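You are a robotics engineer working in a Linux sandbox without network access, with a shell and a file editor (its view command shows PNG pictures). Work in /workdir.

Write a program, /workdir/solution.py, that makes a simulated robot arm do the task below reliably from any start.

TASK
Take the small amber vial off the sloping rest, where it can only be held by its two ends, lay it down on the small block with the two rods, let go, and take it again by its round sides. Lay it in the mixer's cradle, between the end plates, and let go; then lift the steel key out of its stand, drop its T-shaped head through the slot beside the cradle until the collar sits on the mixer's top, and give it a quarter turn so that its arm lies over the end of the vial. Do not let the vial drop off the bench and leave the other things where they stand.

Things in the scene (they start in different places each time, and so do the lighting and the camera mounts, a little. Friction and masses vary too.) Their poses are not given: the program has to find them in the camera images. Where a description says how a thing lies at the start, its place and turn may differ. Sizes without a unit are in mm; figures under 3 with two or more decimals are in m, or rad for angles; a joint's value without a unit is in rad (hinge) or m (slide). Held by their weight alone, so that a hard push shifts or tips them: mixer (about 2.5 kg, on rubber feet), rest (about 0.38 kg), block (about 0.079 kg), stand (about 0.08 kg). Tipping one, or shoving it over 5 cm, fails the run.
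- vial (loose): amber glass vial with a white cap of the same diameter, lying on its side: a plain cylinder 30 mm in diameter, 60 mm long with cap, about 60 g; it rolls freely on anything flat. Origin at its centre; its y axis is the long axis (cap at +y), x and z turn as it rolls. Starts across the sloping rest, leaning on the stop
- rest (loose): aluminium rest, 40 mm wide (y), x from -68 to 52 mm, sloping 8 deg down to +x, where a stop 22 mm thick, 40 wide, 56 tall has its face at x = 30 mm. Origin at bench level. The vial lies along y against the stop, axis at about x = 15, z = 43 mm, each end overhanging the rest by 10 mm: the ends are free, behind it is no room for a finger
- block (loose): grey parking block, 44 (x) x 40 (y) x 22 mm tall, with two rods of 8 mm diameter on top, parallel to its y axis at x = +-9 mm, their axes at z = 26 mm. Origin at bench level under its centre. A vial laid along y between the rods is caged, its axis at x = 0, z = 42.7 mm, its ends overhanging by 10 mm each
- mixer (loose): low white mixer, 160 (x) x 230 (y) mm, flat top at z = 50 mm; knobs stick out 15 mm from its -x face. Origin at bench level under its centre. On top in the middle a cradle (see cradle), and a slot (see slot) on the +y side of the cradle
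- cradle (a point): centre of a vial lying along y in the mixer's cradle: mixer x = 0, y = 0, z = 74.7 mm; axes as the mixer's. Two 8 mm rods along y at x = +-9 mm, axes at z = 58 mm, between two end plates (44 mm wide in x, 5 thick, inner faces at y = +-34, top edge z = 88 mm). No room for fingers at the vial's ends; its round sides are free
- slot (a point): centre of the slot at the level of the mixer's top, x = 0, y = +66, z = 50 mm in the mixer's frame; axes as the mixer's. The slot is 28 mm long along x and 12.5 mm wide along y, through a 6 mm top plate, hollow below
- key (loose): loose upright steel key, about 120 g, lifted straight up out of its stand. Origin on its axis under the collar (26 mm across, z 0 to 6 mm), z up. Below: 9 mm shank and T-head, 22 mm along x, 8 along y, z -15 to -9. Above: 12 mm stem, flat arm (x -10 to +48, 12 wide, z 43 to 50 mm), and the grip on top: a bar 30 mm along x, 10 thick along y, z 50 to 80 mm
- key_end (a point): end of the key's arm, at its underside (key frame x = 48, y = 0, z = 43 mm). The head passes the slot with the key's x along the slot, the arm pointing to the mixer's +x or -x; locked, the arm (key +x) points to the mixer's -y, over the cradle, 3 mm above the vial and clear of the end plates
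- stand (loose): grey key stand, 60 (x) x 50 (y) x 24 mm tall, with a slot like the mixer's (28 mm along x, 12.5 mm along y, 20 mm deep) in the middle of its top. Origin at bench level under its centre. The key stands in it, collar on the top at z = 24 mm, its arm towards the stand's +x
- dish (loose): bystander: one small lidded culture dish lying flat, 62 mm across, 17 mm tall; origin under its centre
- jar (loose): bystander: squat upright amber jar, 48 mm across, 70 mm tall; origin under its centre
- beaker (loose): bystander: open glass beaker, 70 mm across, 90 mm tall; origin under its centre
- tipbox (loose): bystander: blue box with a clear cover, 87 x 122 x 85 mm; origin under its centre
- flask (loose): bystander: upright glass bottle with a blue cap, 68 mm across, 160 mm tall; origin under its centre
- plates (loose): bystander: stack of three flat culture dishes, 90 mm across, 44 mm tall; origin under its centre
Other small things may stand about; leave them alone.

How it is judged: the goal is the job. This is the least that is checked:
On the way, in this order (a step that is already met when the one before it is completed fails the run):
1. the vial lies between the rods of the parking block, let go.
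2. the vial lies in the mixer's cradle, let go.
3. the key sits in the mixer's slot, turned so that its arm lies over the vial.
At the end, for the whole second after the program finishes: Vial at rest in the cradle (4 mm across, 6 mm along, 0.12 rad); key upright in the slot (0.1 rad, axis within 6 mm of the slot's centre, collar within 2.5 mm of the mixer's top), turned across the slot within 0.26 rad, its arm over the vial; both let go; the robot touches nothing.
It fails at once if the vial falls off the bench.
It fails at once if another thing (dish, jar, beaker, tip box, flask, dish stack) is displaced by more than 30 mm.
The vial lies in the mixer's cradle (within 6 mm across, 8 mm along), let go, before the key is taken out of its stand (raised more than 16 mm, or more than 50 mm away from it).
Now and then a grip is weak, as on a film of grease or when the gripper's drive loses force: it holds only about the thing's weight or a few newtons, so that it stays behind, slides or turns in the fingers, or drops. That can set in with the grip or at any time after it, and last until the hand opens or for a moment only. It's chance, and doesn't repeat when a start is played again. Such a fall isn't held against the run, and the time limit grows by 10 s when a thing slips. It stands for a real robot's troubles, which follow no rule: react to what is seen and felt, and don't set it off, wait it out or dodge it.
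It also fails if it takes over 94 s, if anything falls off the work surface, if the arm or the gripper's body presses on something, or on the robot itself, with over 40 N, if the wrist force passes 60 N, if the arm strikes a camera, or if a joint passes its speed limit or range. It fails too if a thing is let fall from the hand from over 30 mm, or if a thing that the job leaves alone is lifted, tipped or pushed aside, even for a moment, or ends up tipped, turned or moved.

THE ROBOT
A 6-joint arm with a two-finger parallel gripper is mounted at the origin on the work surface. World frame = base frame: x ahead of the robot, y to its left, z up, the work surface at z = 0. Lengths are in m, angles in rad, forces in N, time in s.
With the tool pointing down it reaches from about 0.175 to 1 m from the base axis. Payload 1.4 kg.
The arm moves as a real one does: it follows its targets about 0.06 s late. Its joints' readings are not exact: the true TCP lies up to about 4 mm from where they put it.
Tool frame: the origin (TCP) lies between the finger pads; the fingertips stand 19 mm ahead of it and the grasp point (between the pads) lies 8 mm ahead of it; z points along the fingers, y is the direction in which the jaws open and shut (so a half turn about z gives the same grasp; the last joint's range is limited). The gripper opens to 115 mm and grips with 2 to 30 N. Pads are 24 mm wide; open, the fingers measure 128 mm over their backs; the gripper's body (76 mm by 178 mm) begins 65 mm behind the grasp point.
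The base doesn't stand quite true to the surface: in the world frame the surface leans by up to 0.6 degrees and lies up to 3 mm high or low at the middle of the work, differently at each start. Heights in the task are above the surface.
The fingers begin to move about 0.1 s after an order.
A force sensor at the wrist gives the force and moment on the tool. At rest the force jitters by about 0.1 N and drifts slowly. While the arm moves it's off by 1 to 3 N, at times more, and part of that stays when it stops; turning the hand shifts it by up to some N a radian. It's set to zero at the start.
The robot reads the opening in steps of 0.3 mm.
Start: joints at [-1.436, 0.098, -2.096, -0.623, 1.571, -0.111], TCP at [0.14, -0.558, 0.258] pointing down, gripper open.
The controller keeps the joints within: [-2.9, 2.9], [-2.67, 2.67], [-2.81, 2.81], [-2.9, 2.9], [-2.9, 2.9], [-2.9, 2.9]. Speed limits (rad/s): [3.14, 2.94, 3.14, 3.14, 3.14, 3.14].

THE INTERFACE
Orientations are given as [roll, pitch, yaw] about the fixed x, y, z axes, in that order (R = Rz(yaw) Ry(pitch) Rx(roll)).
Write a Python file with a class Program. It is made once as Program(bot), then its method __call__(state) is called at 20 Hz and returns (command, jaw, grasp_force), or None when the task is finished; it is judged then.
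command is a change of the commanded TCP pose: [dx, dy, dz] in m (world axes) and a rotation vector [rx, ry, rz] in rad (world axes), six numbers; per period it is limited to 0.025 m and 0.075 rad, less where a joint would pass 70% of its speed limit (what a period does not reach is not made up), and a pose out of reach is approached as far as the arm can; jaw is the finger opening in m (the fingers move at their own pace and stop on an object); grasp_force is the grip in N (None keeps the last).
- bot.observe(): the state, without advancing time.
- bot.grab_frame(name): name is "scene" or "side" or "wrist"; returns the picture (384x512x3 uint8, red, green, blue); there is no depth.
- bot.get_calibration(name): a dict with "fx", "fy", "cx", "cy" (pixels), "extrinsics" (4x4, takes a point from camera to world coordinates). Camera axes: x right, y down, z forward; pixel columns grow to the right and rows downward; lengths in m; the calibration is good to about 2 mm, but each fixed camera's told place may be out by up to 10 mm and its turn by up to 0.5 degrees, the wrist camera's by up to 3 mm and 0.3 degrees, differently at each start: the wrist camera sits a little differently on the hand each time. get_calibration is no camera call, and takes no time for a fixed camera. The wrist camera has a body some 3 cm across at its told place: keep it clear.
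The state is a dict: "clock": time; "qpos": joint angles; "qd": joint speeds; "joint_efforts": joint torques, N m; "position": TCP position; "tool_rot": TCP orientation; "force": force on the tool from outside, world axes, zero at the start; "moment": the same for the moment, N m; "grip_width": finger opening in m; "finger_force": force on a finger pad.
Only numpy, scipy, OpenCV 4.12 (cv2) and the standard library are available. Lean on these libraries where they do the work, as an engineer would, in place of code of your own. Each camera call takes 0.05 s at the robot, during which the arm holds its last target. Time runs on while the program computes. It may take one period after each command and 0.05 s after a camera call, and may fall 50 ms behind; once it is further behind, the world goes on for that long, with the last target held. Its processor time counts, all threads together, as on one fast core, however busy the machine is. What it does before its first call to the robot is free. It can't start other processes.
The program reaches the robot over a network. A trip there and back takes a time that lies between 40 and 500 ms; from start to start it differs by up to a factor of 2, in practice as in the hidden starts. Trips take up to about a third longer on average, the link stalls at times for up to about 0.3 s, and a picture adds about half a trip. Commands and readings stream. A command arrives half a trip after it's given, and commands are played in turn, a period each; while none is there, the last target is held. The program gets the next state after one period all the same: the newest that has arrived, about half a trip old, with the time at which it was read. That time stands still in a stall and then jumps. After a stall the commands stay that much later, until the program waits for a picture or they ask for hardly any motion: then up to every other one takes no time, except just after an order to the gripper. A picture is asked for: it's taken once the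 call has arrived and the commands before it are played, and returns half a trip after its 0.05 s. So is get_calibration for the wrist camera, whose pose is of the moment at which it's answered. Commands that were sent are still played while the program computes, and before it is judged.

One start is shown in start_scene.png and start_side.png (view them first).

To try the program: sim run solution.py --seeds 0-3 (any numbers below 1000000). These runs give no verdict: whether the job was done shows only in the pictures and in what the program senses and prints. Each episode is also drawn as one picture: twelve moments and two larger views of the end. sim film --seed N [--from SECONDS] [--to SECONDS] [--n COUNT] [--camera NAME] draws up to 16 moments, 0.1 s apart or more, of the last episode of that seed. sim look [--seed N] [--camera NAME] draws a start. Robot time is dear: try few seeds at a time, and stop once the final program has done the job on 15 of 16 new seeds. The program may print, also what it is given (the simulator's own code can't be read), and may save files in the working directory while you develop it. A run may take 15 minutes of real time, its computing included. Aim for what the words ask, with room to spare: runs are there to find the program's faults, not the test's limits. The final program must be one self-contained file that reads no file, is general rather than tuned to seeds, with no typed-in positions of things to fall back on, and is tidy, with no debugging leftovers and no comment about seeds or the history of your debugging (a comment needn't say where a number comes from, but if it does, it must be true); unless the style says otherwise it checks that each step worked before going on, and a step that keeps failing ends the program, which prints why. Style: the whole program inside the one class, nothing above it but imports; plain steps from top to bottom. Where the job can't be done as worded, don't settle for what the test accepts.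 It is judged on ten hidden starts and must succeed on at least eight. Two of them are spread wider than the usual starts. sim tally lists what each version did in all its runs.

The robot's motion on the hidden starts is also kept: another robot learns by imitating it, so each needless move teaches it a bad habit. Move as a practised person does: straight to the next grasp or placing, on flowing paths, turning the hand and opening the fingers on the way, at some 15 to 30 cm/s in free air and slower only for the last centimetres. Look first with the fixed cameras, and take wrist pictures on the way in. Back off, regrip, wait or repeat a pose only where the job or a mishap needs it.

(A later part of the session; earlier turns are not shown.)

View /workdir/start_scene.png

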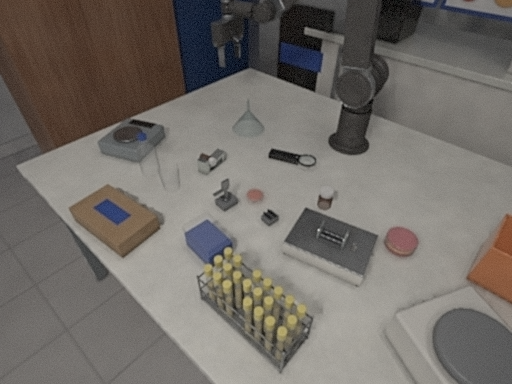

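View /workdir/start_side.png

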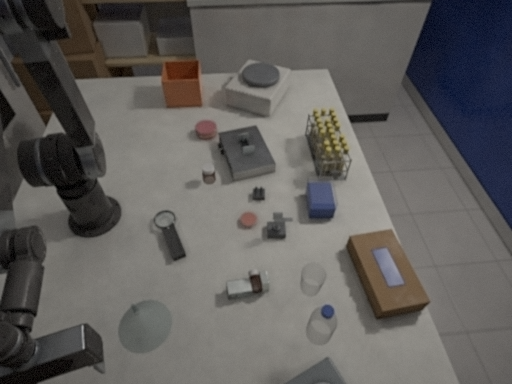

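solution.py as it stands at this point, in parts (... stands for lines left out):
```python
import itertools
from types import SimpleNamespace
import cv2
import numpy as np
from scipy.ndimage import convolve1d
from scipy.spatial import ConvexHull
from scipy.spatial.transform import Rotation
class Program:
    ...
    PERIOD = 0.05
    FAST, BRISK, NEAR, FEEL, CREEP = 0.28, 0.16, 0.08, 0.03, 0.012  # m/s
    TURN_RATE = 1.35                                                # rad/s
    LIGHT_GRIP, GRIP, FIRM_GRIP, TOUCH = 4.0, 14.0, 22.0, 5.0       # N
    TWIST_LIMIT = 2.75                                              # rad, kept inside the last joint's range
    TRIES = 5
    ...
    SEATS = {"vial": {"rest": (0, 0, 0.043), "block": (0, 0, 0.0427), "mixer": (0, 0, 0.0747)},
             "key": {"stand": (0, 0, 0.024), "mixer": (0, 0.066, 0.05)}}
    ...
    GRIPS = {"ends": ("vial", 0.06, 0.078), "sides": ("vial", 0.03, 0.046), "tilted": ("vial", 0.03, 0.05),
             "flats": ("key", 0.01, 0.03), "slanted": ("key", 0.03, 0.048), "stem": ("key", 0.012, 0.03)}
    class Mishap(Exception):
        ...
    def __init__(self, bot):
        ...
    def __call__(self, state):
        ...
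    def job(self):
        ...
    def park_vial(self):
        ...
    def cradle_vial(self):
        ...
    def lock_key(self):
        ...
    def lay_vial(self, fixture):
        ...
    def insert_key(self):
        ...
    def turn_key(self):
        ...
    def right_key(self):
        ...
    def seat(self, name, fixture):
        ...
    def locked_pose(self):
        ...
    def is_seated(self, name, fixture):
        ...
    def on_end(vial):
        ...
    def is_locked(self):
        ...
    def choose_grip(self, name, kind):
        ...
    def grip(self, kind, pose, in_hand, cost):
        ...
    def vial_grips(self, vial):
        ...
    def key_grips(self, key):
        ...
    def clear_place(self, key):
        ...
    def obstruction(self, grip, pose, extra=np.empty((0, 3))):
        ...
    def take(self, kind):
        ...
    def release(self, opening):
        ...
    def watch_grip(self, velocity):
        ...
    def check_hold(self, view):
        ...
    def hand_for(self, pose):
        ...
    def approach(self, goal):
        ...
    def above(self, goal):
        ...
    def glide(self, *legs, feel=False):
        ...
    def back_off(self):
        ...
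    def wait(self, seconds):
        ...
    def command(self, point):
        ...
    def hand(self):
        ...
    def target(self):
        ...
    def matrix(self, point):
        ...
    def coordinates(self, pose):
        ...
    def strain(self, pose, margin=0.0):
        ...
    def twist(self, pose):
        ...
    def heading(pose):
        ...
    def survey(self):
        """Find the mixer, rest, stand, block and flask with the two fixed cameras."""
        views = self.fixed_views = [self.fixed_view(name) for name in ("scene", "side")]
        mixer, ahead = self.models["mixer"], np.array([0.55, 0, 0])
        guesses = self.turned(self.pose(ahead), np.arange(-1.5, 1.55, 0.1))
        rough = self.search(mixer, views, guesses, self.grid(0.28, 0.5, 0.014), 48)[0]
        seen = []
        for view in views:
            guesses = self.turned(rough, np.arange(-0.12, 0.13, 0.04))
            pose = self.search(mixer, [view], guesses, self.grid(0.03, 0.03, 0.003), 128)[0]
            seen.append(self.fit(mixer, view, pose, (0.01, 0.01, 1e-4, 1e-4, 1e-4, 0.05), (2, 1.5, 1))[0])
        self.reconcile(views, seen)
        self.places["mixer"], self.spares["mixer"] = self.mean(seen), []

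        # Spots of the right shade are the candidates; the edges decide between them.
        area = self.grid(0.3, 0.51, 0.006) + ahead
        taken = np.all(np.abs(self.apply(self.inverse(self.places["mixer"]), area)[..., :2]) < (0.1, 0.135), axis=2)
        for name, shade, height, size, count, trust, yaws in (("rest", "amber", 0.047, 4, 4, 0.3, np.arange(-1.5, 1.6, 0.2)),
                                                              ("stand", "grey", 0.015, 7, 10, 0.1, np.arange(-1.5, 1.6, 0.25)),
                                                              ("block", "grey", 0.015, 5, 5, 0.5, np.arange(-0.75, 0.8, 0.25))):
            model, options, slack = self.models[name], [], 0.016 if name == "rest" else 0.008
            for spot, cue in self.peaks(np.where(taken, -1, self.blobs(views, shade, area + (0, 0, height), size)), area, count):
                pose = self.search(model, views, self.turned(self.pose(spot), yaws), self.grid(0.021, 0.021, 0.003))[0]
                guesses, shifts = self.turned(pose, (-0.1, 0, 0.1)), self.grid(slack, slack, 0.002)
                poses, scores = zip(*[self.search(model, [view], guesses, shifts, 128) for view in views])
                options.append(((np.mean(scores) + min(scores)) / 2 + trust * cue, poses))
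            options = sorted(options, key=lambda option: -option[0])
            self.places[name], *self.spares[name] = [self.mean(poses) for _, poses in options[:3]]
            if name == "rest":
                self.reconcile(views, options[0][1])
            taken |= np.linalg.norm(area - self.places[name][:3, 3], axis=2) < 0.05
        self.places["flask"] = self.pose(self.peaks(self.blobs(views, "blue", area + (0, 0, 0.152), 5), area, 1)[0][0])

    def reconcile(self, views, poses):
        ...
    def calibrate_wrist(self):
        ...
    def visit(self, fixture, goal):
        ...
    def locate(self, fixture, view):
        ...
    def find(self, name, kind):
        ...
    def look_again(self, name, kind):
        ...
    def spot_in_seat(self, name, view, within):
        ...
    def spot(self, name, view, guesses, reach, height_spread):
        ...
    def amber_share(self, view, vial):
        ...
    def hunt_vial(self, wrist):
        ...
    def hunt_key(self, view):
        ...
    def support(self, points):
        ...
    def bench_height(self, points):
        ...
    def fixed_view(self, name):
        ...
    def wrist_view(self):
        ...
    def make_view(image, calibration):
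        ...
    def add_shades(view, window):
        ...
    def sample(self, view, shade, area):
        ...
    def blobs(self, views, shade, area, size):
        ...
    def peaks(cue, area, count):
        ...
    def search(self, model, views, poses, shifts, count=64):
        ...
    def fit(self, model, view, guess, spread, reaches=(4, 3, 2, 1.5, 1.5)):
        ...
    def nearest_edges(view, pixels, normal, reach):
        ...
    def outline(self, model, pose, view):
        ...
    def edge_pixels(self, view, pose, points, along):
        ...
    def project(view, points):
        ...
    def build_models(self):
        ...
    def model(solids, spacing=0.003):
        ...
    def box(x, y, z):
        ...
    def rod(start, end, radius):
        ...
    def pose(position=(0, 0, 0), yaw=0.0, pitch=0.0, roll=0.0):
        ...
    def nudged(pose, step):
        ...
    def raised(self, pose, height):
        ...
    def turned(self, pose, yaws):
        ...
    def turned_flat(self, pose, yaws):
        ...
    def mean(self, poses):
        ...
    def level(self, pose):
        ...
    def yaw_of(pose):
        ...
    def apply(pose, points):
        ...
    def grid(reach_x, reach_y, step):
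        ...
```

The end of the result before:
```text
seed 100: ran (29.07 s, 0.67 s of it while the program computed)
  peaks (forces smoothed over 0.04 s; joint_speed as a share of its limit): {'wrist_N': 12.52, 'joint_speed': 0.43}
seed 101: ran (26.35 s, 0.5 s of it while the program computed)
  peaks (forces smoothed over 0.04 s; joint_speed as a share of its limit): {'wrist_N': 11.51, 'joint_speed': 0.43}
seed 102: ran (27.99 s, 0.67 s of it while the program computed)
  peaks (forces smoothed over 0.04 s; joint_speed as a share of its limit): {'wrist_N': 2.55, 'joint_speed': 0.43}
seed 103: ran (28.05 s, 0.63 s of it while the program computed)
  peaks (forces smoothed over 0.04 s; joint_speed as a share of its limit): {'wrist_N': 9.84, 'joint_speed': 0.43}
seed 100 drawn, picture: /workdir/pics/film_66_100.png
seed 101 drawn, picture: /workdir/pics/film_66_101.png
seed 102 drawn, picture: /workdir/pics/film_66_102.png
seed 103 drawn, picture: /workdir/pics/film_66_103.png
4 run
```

```bash
cd /workdir && cat > dev/ends.py <<'E'
import sys,cv2,numpy as np
ims=[]
for f in sys.argv[1:]:
    im=cv2.imread(f)[675:]; im=cv2.resize(im,None,fx=.8,fy=.8,interpolation=cv2.INTER_AREA); cv2.putText(im,f.split('_')[-1][:-4],(5,45),0,1,(0,0,255),2); ims.append(im)
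while len(ims)%2: ims.append(ims[0]*0)
cv2.imwrite('m2.png',np.vstack([np.hstack(ims[i:i+2]) for i in range(0,len(ims),2)]))
E
python3 dev/ends.py pics/film_66_10*.png
```

View /workdir/m2.png

View /workdir/pics/film_66_100.png

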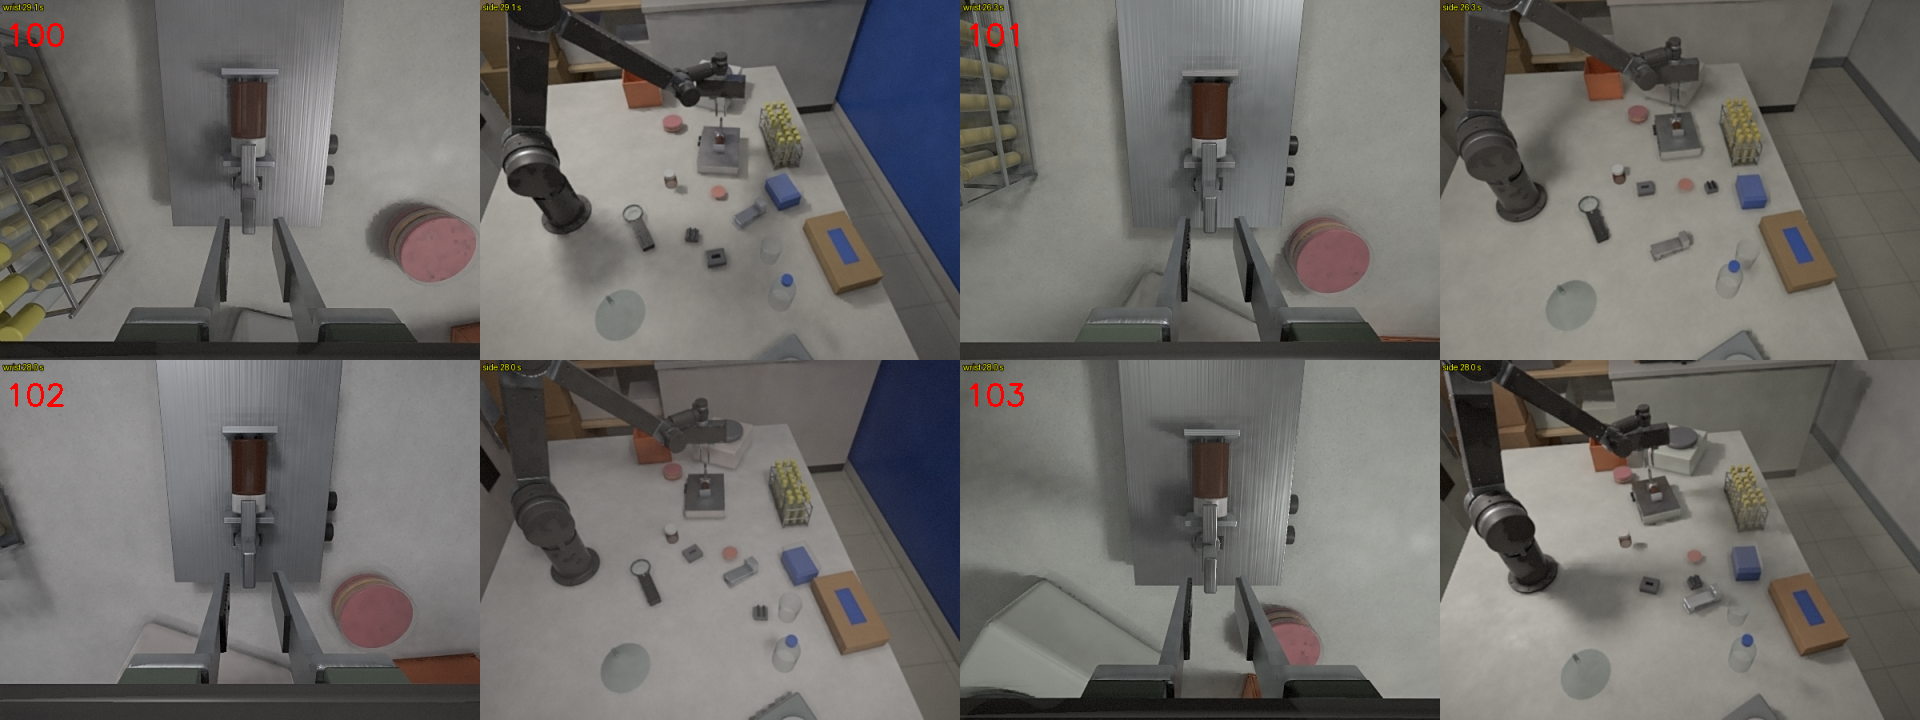

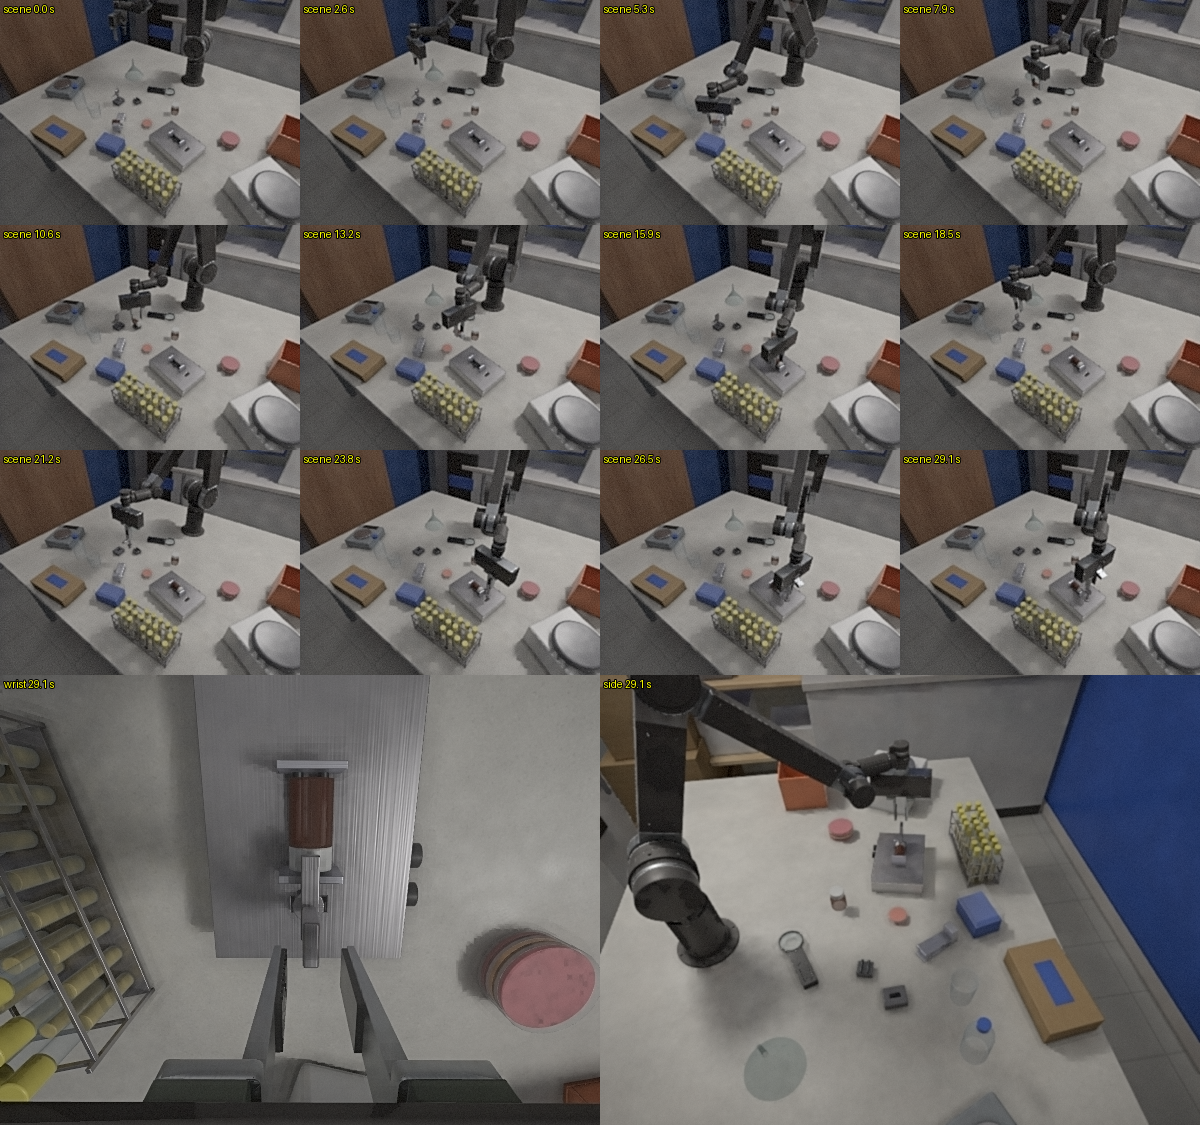

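```bash
cd /workdir && sim run solution.py --seeds 104-107 | tee dev/o.txt; python3 dev/ends.py $(grep -o '/workdir/pics/[^ ]*png' dev/o.txt)
```

View /workdir/m2.png

```text
seed 104: ran (26.48 s, 0.55 s of it while the program computed)
  peaks (forces smoothed over 0.04 s; joint_speed as a share of its limit): {'wrist_N': 6.4, 'joint_speed': 0.43}
seed 105: ran (28.28 s, 0.45 s of it while the program computed)
  peaks (forces smoothed over 0.04 s; joint_speed as a share of its limit): {'wrist_N': 2.4, 'joint_speed': 0.41}
  printed:
    7.1 s, park_vial: the wrist camera does not find the rest
    11.9 s, park_vial: the wrist camera does not find the rest
    16.7 s, park_vial: the wrist camera does not find the rest
    21.4 s, park_vial: the wrist camera does not find the rest
    26.2 s, park_vial: the wrist camera does not find the rest
    Giving up: park_vial failed 5 times.
seed 106: ran (28.5 s, 0.55 s of it while the program computed)
  peaks (forces smoothed over 0.04 s; joint_speed as a share of its limit): {'wrist_N': 2.51, 'joint_speed': 0.43}
seed 107: ran (27.17 s, 0.47 s of it while the program computed)
  peaks (forces smoothed over 0.04 s; joint_speed as a share of its limit): {'wrist_N': 2.97, 'joint_speed': 0.49}
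seed 104 drawn, picture: /workdir/pics/film_70_104.png
seed 105 drawn, picture: /workdir/pics/film_70_105.png
seed 106 drawn, picture: /workdir/pics/film_70_106.png
seed 107 drawn, picture: /workdir/pics/film_70_107.png
4 run
```

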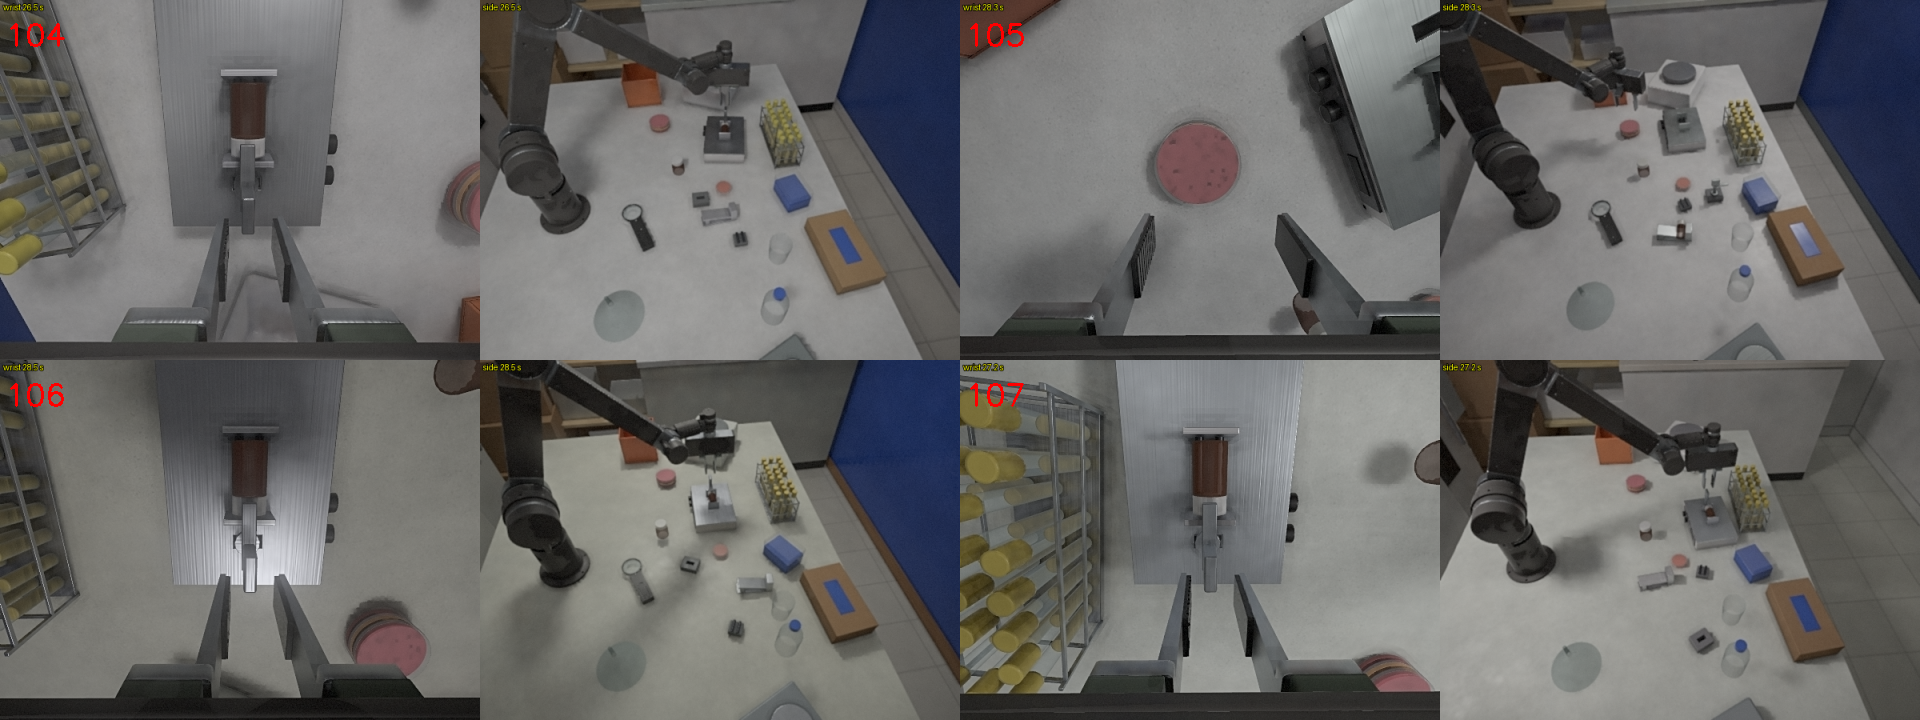

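```bash
cd /workdir && cat dev/probe.py dev/t9.py dev/ren.py; sim run dev/probe.py --seeds 105 | python3 dev/ren.py start; ls data | grep 105
```

```text
import numpy as np, pickle, time, os
class Program:
    def __init__(s,bot):
        d={}
        for n in ['scene','side','wrist']:
            d[n]=(bot.grab_frame(n),bot.get_calibration(n))
        d['state']=bot.observe()
        f='data/tmp_%d.pkl'%time.time_ns()
        pickle.dump(d,open(f,'wb'))
        print('FILE',f,d['state']['clock'])
    def __call__(s,st):
        return None
import sys;sys.path.insert(0,'.')
import pickle,cv2,glob,time,numpy as np
from solution import Program
from types import SimpleNamespace as NS
cv2.setNumThreads(1)
V=Program.__new__(Program);V.build_models()
import builtins,solution
opts=[]
def sorted2(o,key):
    r=sorted(o,key=key);opts.append((r[0][0],r[1][0]));return r
solution.sorted=sorted2
ims=[]
for f in sys.argv[1:]:
    d=pickle.load(open(f,'rb'))
    if 'pics' in d: d={n:([p[1] for p in d['pics'] if p[0]==n][0],d['cal'][n]) for n in('scene','side')}
    V.bot=NS(grab_frame=lambda n:d[n][0],get_calibration=lambda n:d[n][1])
    t=time.process_time();opts.clear();V.survey()
    print(f,' | '.join('%.2f %.2f'%o for o in opts),'margins',np.round([a-b for a,b in opts],2),round(time.process_time()-t,2))
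    v=V.fixed_views[1];a=cv2.convertScaleAbs(cv2.resize(v.image[:,:,::-1],None,fx=2,fy=2),alpha=1.4)
    for n,p in V.places.items():
        for u,w in V.project(v,V.apply(p,V.outline(V.models[n],p,v)[0]))*2: cv2.circle(a,(int(u),int(w)),1,dict(stand=(0,0,255),block=(255,0,0)).get(n,(0,255,0)),-1)
    ims.append(cv2.resize(a[160:700,300:780],None,fx=.5,fy=.5,interpolation=cv2.INTER_AREA))
while len(ims)%8: ims.append(ims[0]*0)
cv2.imwrite('m1.png',np.vstack([np.hstack(ims[i:i+8]) for i in range(0,len(ims),8)]))
import sys,re,os
seed=None
for l in sys.stdin:
    m=re.match(r'seed (\d+)',l)
    if m: seed=m.group(1)
    m=re.search(r'FILE (\S+)',l)
    if m and os.path.exists(m.group(1)): os.rename(m.group(1),'data/%s_%s.pkl'%(sys.argv[1],seed))
    print(l,end='')
seed 105: ran (1.72 s)
  peaks (forces smoothed over 0.04 s; joint_speed as a share of its limit): {'wrist_N': 0.02, 'joint_speed': 0.0}
  printed:
    FILE data/tmp_1799216370694151839.pkl 0.3917
1 run
start_105.pkl
```

```bash
cd /workdir && sed -i 's/V=Program.__new__(Program);V.build_models()/V=Program.__new__(Program);V.build_models();V.places={};V.spares={}/' dev/t9.py && cat > dev/t13.py <<'E'
import sys;sys.path.insert(0,'.')
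import pickle,cv2,numpy as np
from solution import Program
from types import SimpleNamespace as NS
np.set_printoptions(suppress=True,precision=3)
V=Program.__new__(Program);V.build_models();V.places={};V.spares={}
d=pickle.load(open('data/start_%s.pkl'%sys.argv[1],'rb'))
V.bot=NS(grab_frame=lambda n:d[n][0],get_calibration=lambda n:d[n][1])
pk=Program.peaks
def peaks(c,a,n):
    r=pk(c,a,n); print([(s[:2].round(3),round(float(q),2)) for s,q in r]); return r
V.peaks=peaks
V.survey(); ims=[]
for v,n in zip(V.fixed_views,('scene','side')):
    print(n,'shift',(v.pose-d[n][1]['extrinsics'])[:3,3])
    a=cv2.convertScaleAbs(cv2.resize(v.image[:,:,::-1],None,fx=2,fy=2),alpha=1.4)
    for n,p in V.places.items():
        for u,w in V.project(v,V.apply(p,V.outline(V.models[n],p,v)[0]))*2: cv2.circle(a,(int(u),int(w)),1,dict(stand=(0,0,255),block=(255,0,0)).get(n,(0,255,0)),-1)
    ims.append(np.vstack([a,cv2.cvtColor(cv2.resize((v.shades['amber']*255).astype(np.uint8),None,fx=2,fy=2),cv2.COLOR_GRAY2BGR)]))
cv2.imwrite('m1.png',np.hstack(ims))
E
python3 dev/t13.py 105
```

View /workdir/m1.png

```text
[(array([0.34 , 0.378]), 0.23), (array([0.388, 0.336]), 0.22), (array([0.418, 0.102]), 0.16), (array([0.388, 0.384]), 0.16)]
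[(array([ 0.538, -0.084]), 0.7), (array([ 0.658, -0.066]), 0.61), (array([ 0.274, -0.186]), 0.48), (array([ 0.25 , -0.096]), 0.47), (array([ 0.268, -0.138]), 0.3), (array([ 0.436, -0.21 ]), 0.27), (array([ 0.502, -0.24 ]), 0.22), (array([0.49 , 0.222]), 0.19), (array([0.796, 0.33 ]), 0.19), (array([ 0.676, -0.024]), 0.15)]
[(array([ 0.538, -0.09 ]), 0.68), (array([ 0.286, -0.186]), 0.43), (array([ 0.25, -0.09]), 0.37), (array([ 0.43 , -0.216]), 0.33), (array([ 0.502, -0.24 ]), 0.3)]
[(array([ 0.652, -0.426]), 0.41)]
scene shift [ 0.012  0.001 -0.   ]
side shift [-0.012 -0.001  0.   ]
```

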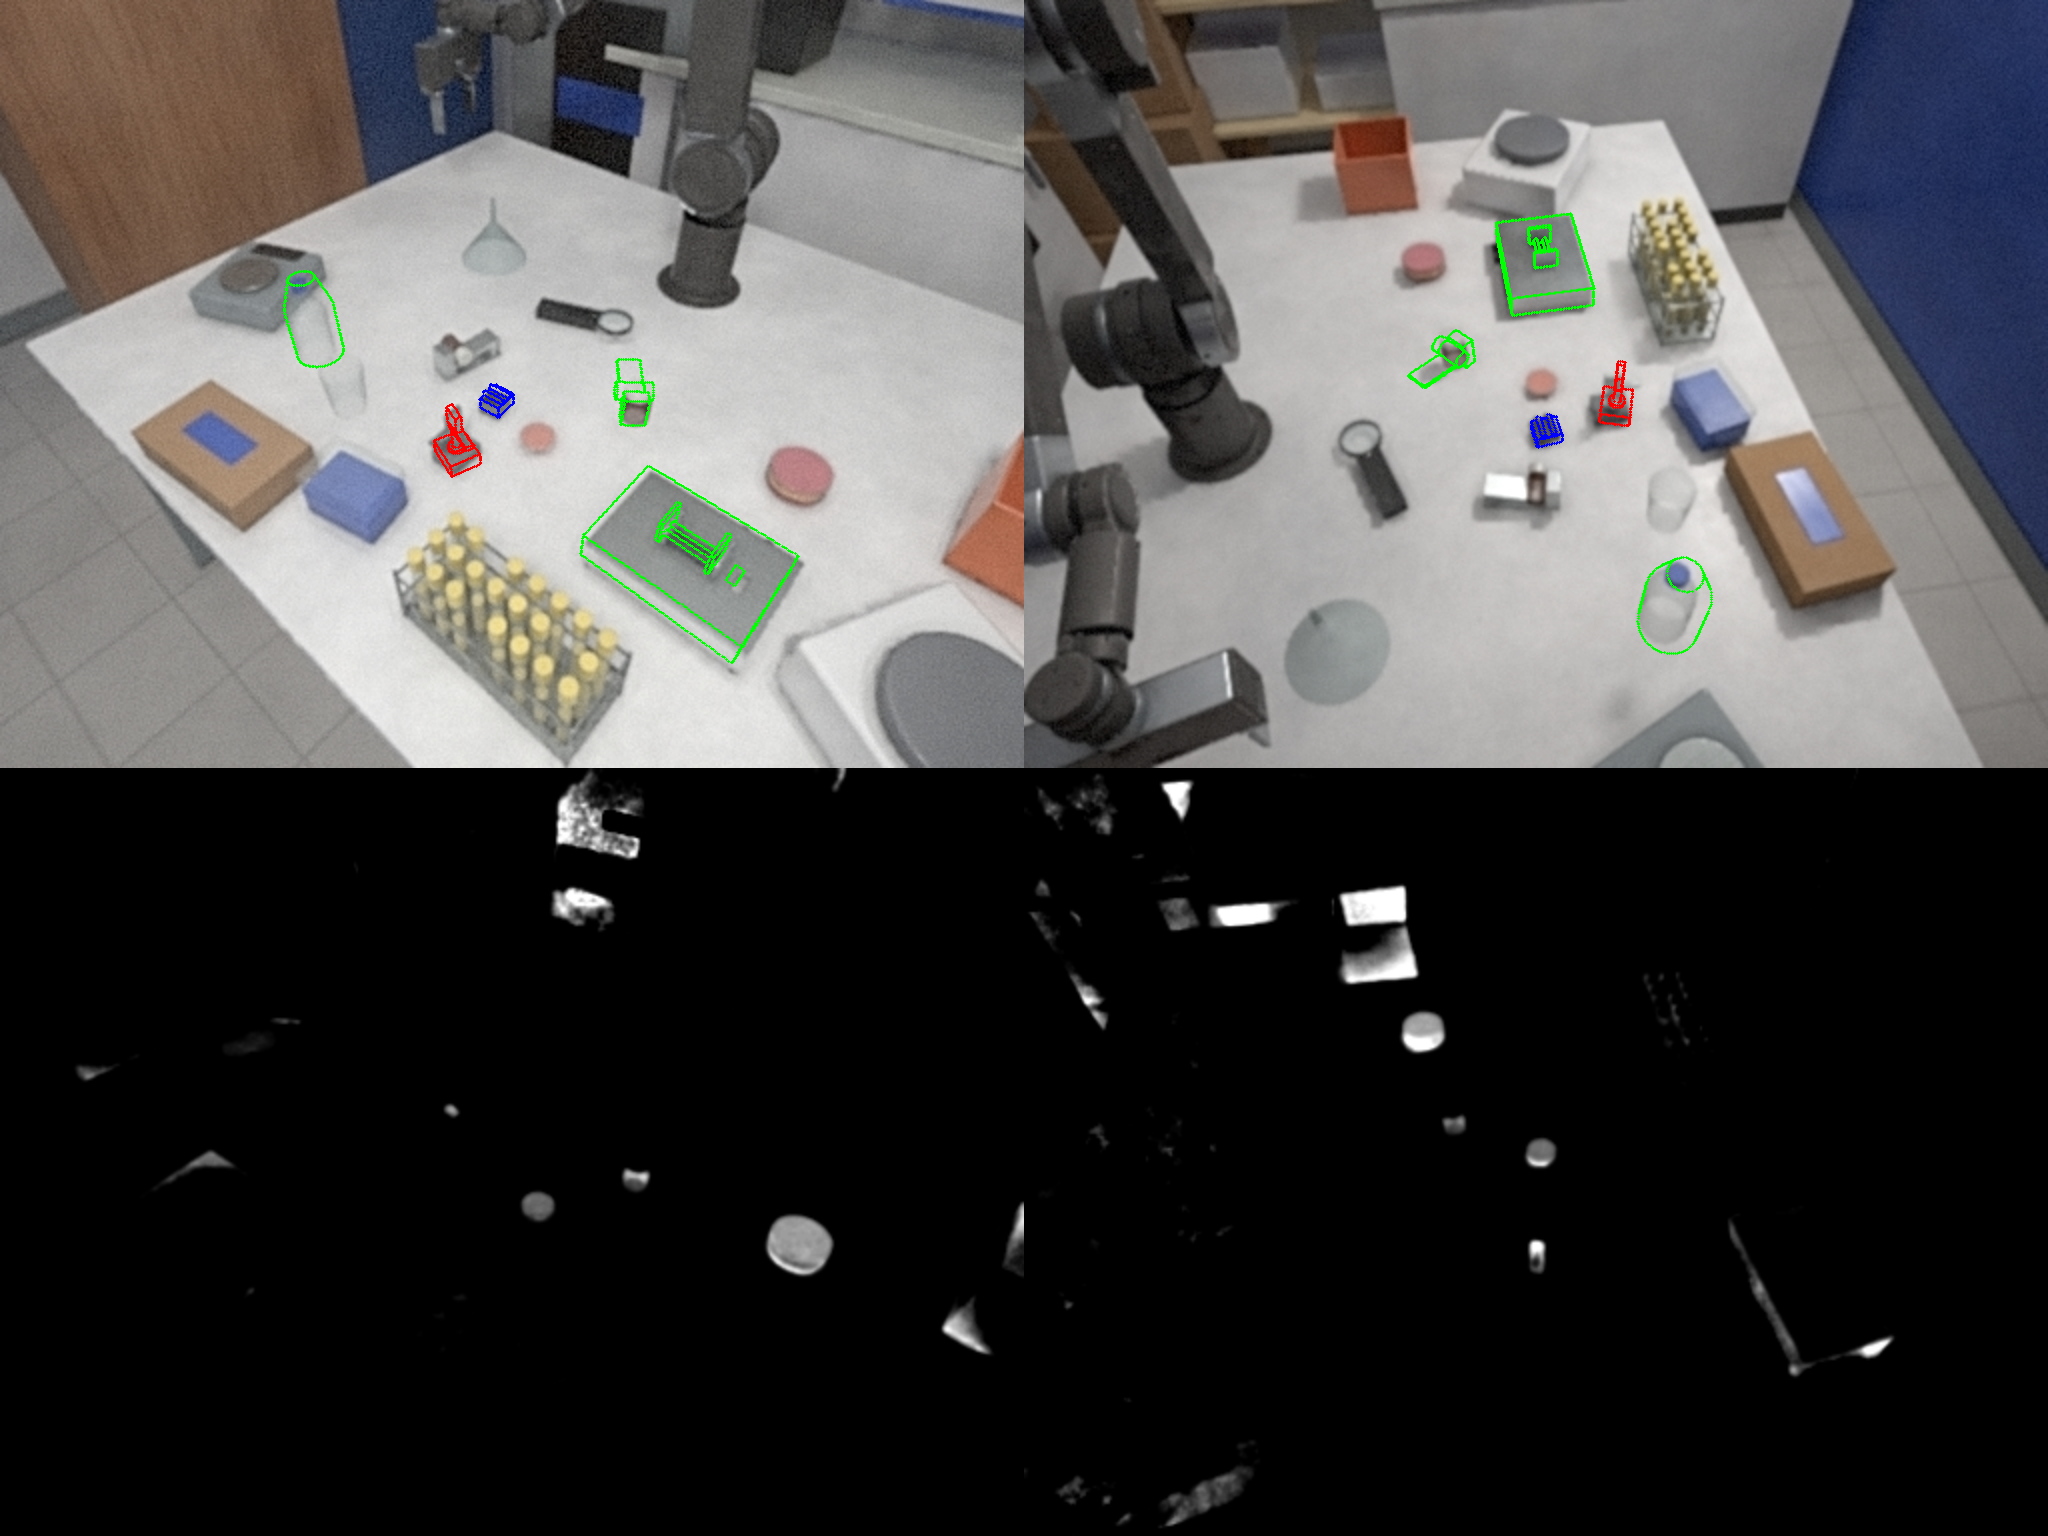

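```bash
cd /workdir && sim run dev/probe.py --seeds 200-247 | python3 dev/ren.py start | tail -2; cat > dev/t14.py <<'E'
import sys;sys.path.insert(0,'.')
import pickle,cv2,glob,time,numpy as np,solution
from solution import Program
from types import SimpleNamespace as NS
from multiprocessing import Pool
def one(f):
    cv2.setNumThreads(1)
    V=Program.__new__(Program);V.build_models();V.places={};V.spares={}
    opts=[]
    def sorted2(o,key):
        r=sorted(o,key=key);i=[k is r[0] for k in o].index(True)
        far=[k[0] for k in r if np.linalg.norm(k[1][0][:3,3]-r[0][1][0][:3,3])>0.03]
        opts.append((i,r[0][0],r[0][0]-far[0]));return r
    solution.sorted=sorted2
    d=pickle.load(open(f,'rb'))
    V.bot=NS(grab_frame=lambda n:d[n][0],get_calibration=lambda n:d[n][1])
    t=time.process_time();V.survey();t=time.process_time()-t
    v=V.fixed_views[1];a=cv2.convertScaleAbs(cv2.resize(v.image[:,:,::-1],None,fx=2,fy=2),alpha=1.4)
    for n,p in V.places.items():
        for u,w in V.project(v,V.apply(p,V.outline(V.models[n],p,v)[0]))*2: cv2.circle(a,(int(u),int(w)),1,dict(stand=(0,0,255),block=(255,0,0)).get(n,(0,255,0)),-1)
    a=cv2.resize(a[160:700,300:780],None,fx=.5,fy=.5,interpolation=cv2.INTER_AREA); cv2.putText(a,f[11:-4],(3,18),0,.6,(0,0,255),2)
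    return f[11:-4]+' '+' | '.join('#%d %.2f m%.2f'%o for o in opts)+' t%.2f'%t,a,V.places
if __name__=='__main__':
    R=Pool(4).map(one,sys.argv[1:])
    for r in R: print(r[0])
    pickle.dump({f:r[2] for f,r in zip(sys.argv[1:],R)},open('data/places.pk','wb'))
    ims=[r[1] for r in R]
    while len(ims)%8: ims.append(ims[0]*0)
    cv2.imwrite('m1.png',np.vstack([np.hstack(ims[i:i+8]) for i in range(0,len(ims),8)]))
E
sed -i 's/("rest", "amber", 0.047, 4, 4, 0.3/("rest", "amber", 0.047, 4, 12, 0.3/' solution.py; OMP_NUM_THREADS=1 OPENBLAS_NUM_THREADS=1 python3 dev/t14.py data/start_105.pkl data/start_2??.pkl
```

View /workdir/m1.png

```text
    FILE data/tmp_1799216470238831002.pkl 0.425
48 run
105 #6 0.38 m0.13 | #1 0.36 m0.08 | #0 0.75 m0.22 t0.65
200 #0 0.58 m0.34 | #1 0.38 m0.09 | #0 0.73 m0.15 t0.73
201 #0 0.49 m0.27 | #1 0.39 m0.15 | #0 0.65 m0.30 t0.68
202 #0 0.49 m0.26 | #1 0.47 m0.21 | #0 0.79 m0.29 t0.66
203 #0 0.50 m0.27 | #1 0.48 m0.21 | #0 0.69 m0.17 t0.67
204 #0 0.65 m0.42 | #1 0.35 m0.11 | #0 0.74 m0.27 t0.69
205 #0 0.61 m0.36 | #1 0.37 m0.15 | #0 0.69 m0.36 t0.65
206 #0 0.45 m0.23 | #1 0.40 m0.15 | #0 0.71 m0.20 t0.63
207 #0 0.48 m0.23 | #1 0.39 m0.14 | #0 0.66 m0.12 t0.68
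208 #0 0.44 m0.24 | #1 0.39 m0.11 | #0 0.80 m0.26 t0.70
209 #0 0.51 m0.29 | #1 0.34 m0.09 | #0 0.74 m0.24 t0.68
210 #0 0.49 m0.28 | #1 0.40 m0.17 | #0 0.62 m0.18 t0.67
211 #0 0.44 m0.20 | #2 0.34 m0.12 | #0 0.67 m0.15 t0.64
212 #0 0.47 m0.25 | #3 0.40 m0.15 | #0 0.77 m0.29 t0.69
213 #0 0.60 m0.37 | #1 0.32 m0.08 | #0 0.72 m0.16 t0.70
214 #0 0.47 m0.24 | #2 0.39 m0.20 | #1 0.61 m0.01 t0.66
215 #0 0.55 m0.32 | #0 0.35 m0.10 | #0 0.66 m0.38 t0.61
216 #0 0.39 m0.13 | #1 0.42 m0.21 | #0 0.71 m0.22 t0.65
217 #0 0.52 m0.27 | #1 0.47 m0.22 | #0 0.70 m0.35 t0.64
218 #0 0.59 m0.32 | #3 0.40 m0.15 | #0 0.69 m0.14 t0.64
219 #0 0.52 m0.28 | #1 0.41 m0.19 | #0 0.76 m0.23 t0.65
220 #0 0.54 m0.29 | #1 0.41 m0.18 | #0 0.72 m0.22 t0.65
221 #0 0.55 m0.21 | #1 0.36 m0.18 | #0 0.70 m0.22 t0.62
222 #0 0.55 m0.30 | #1 0.38 m0.14 | #0 0.64 m0.11 t0.65
223 #0 0.46 m0.24 | #1 0.34 m0.09 | #0 0.73 m0.39 t0.65
224 #0 0.55 m0.33 | #1 0.41 m0.17 | #0 0.75 m0.43 t0.66
225 #0 0.55 m0.29 | #1 0.40 m0.18 | #0 0.70 m0.37 t0.65
226 #0 0.56 m0.29 | #1 0.34 m0.08 | #0 0.65 m0.14 t0.66
227 #0 0.48 m0.25 | #1 0.41 m0.18 | #0 0.74 m0.26 t0.64
228 #0 0.50 m0.26 | #3 0.31 m0.09 | #0 0.61 m0.14 t0.64
229 #1 0.37 m0.13 | #1 0.41 m0.14 | #0 0.60 m0.10 t0.61
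230 #0 0.45 m0.24 | #2 0.39 m0.15 | #0 0.73 m0.18 t0.65
231 #0 0.64 m0.40 | #1 0.41 m0.19 | #0 0.69 m0.18 t0.63
232 #0 0.56 m0.33 | #2 0.40 m0.17 | #0 0.63 m0.11 t0.63
233 #0 0.53 m0.28 | #1 0.45 m0.23 | #0 0.66 m0.22 t0.70
234 #0 0.55 m0.33 | #1 0.33 m0.03 | #0 0.73 m0.25 t0.67
235 #0 0.61 m0.36 | #1 0.35 m0.12 | #0 0.66 m0.17 t0.63
236 #0 0.63 m0.42 | #1 0.38 m0.11 | #0 0.70 m0.18 t0.64
237 #0 0.57 m0.27 | #1 0.43 m0.20 | #0 0.72 m0.16 t0.68
238 #0 0.58 m0.33 | #2 0.39 m0.17 | #0 0.62 m0.16 t0.63
239 #0 0.50 m0.30 | #1 0.42 m0.18 | #0 0.69 m0.13 t0.63
240 #0 0.50 m0.28 | #1 0.36 m0.08 | #0 0.66 m0.19 t0.67
241 #0 0.45 m0.20 | #1 0.40 m0.19 | #0 0.71 m0.39 t0.70
242 #0 0.61 m0.34 | #1 0.43 m0.10 | #0 0.68 m0.13 t0.63
243 #0 0.48 m0.21 | #1 0.41 m0.17 | #0 0.77 m0.18 t0.67
244 #0 0.51 m0.26 | #3 0.36 m0.15 | #0 0.60 m0.11 t0.66
245 #0 0.59 m0.36 | #1 0.35 m0.06 | #0 0.75 m0.18 t0.67
246 #0 0.55 m0.31 | #1 0.34 m0.08 | #0 0.64 m0.26 t0.68
247 #0 0.37 m0.14 | #1 0.38 m0.11 | #0 0.66 m0.26 t0.70
```

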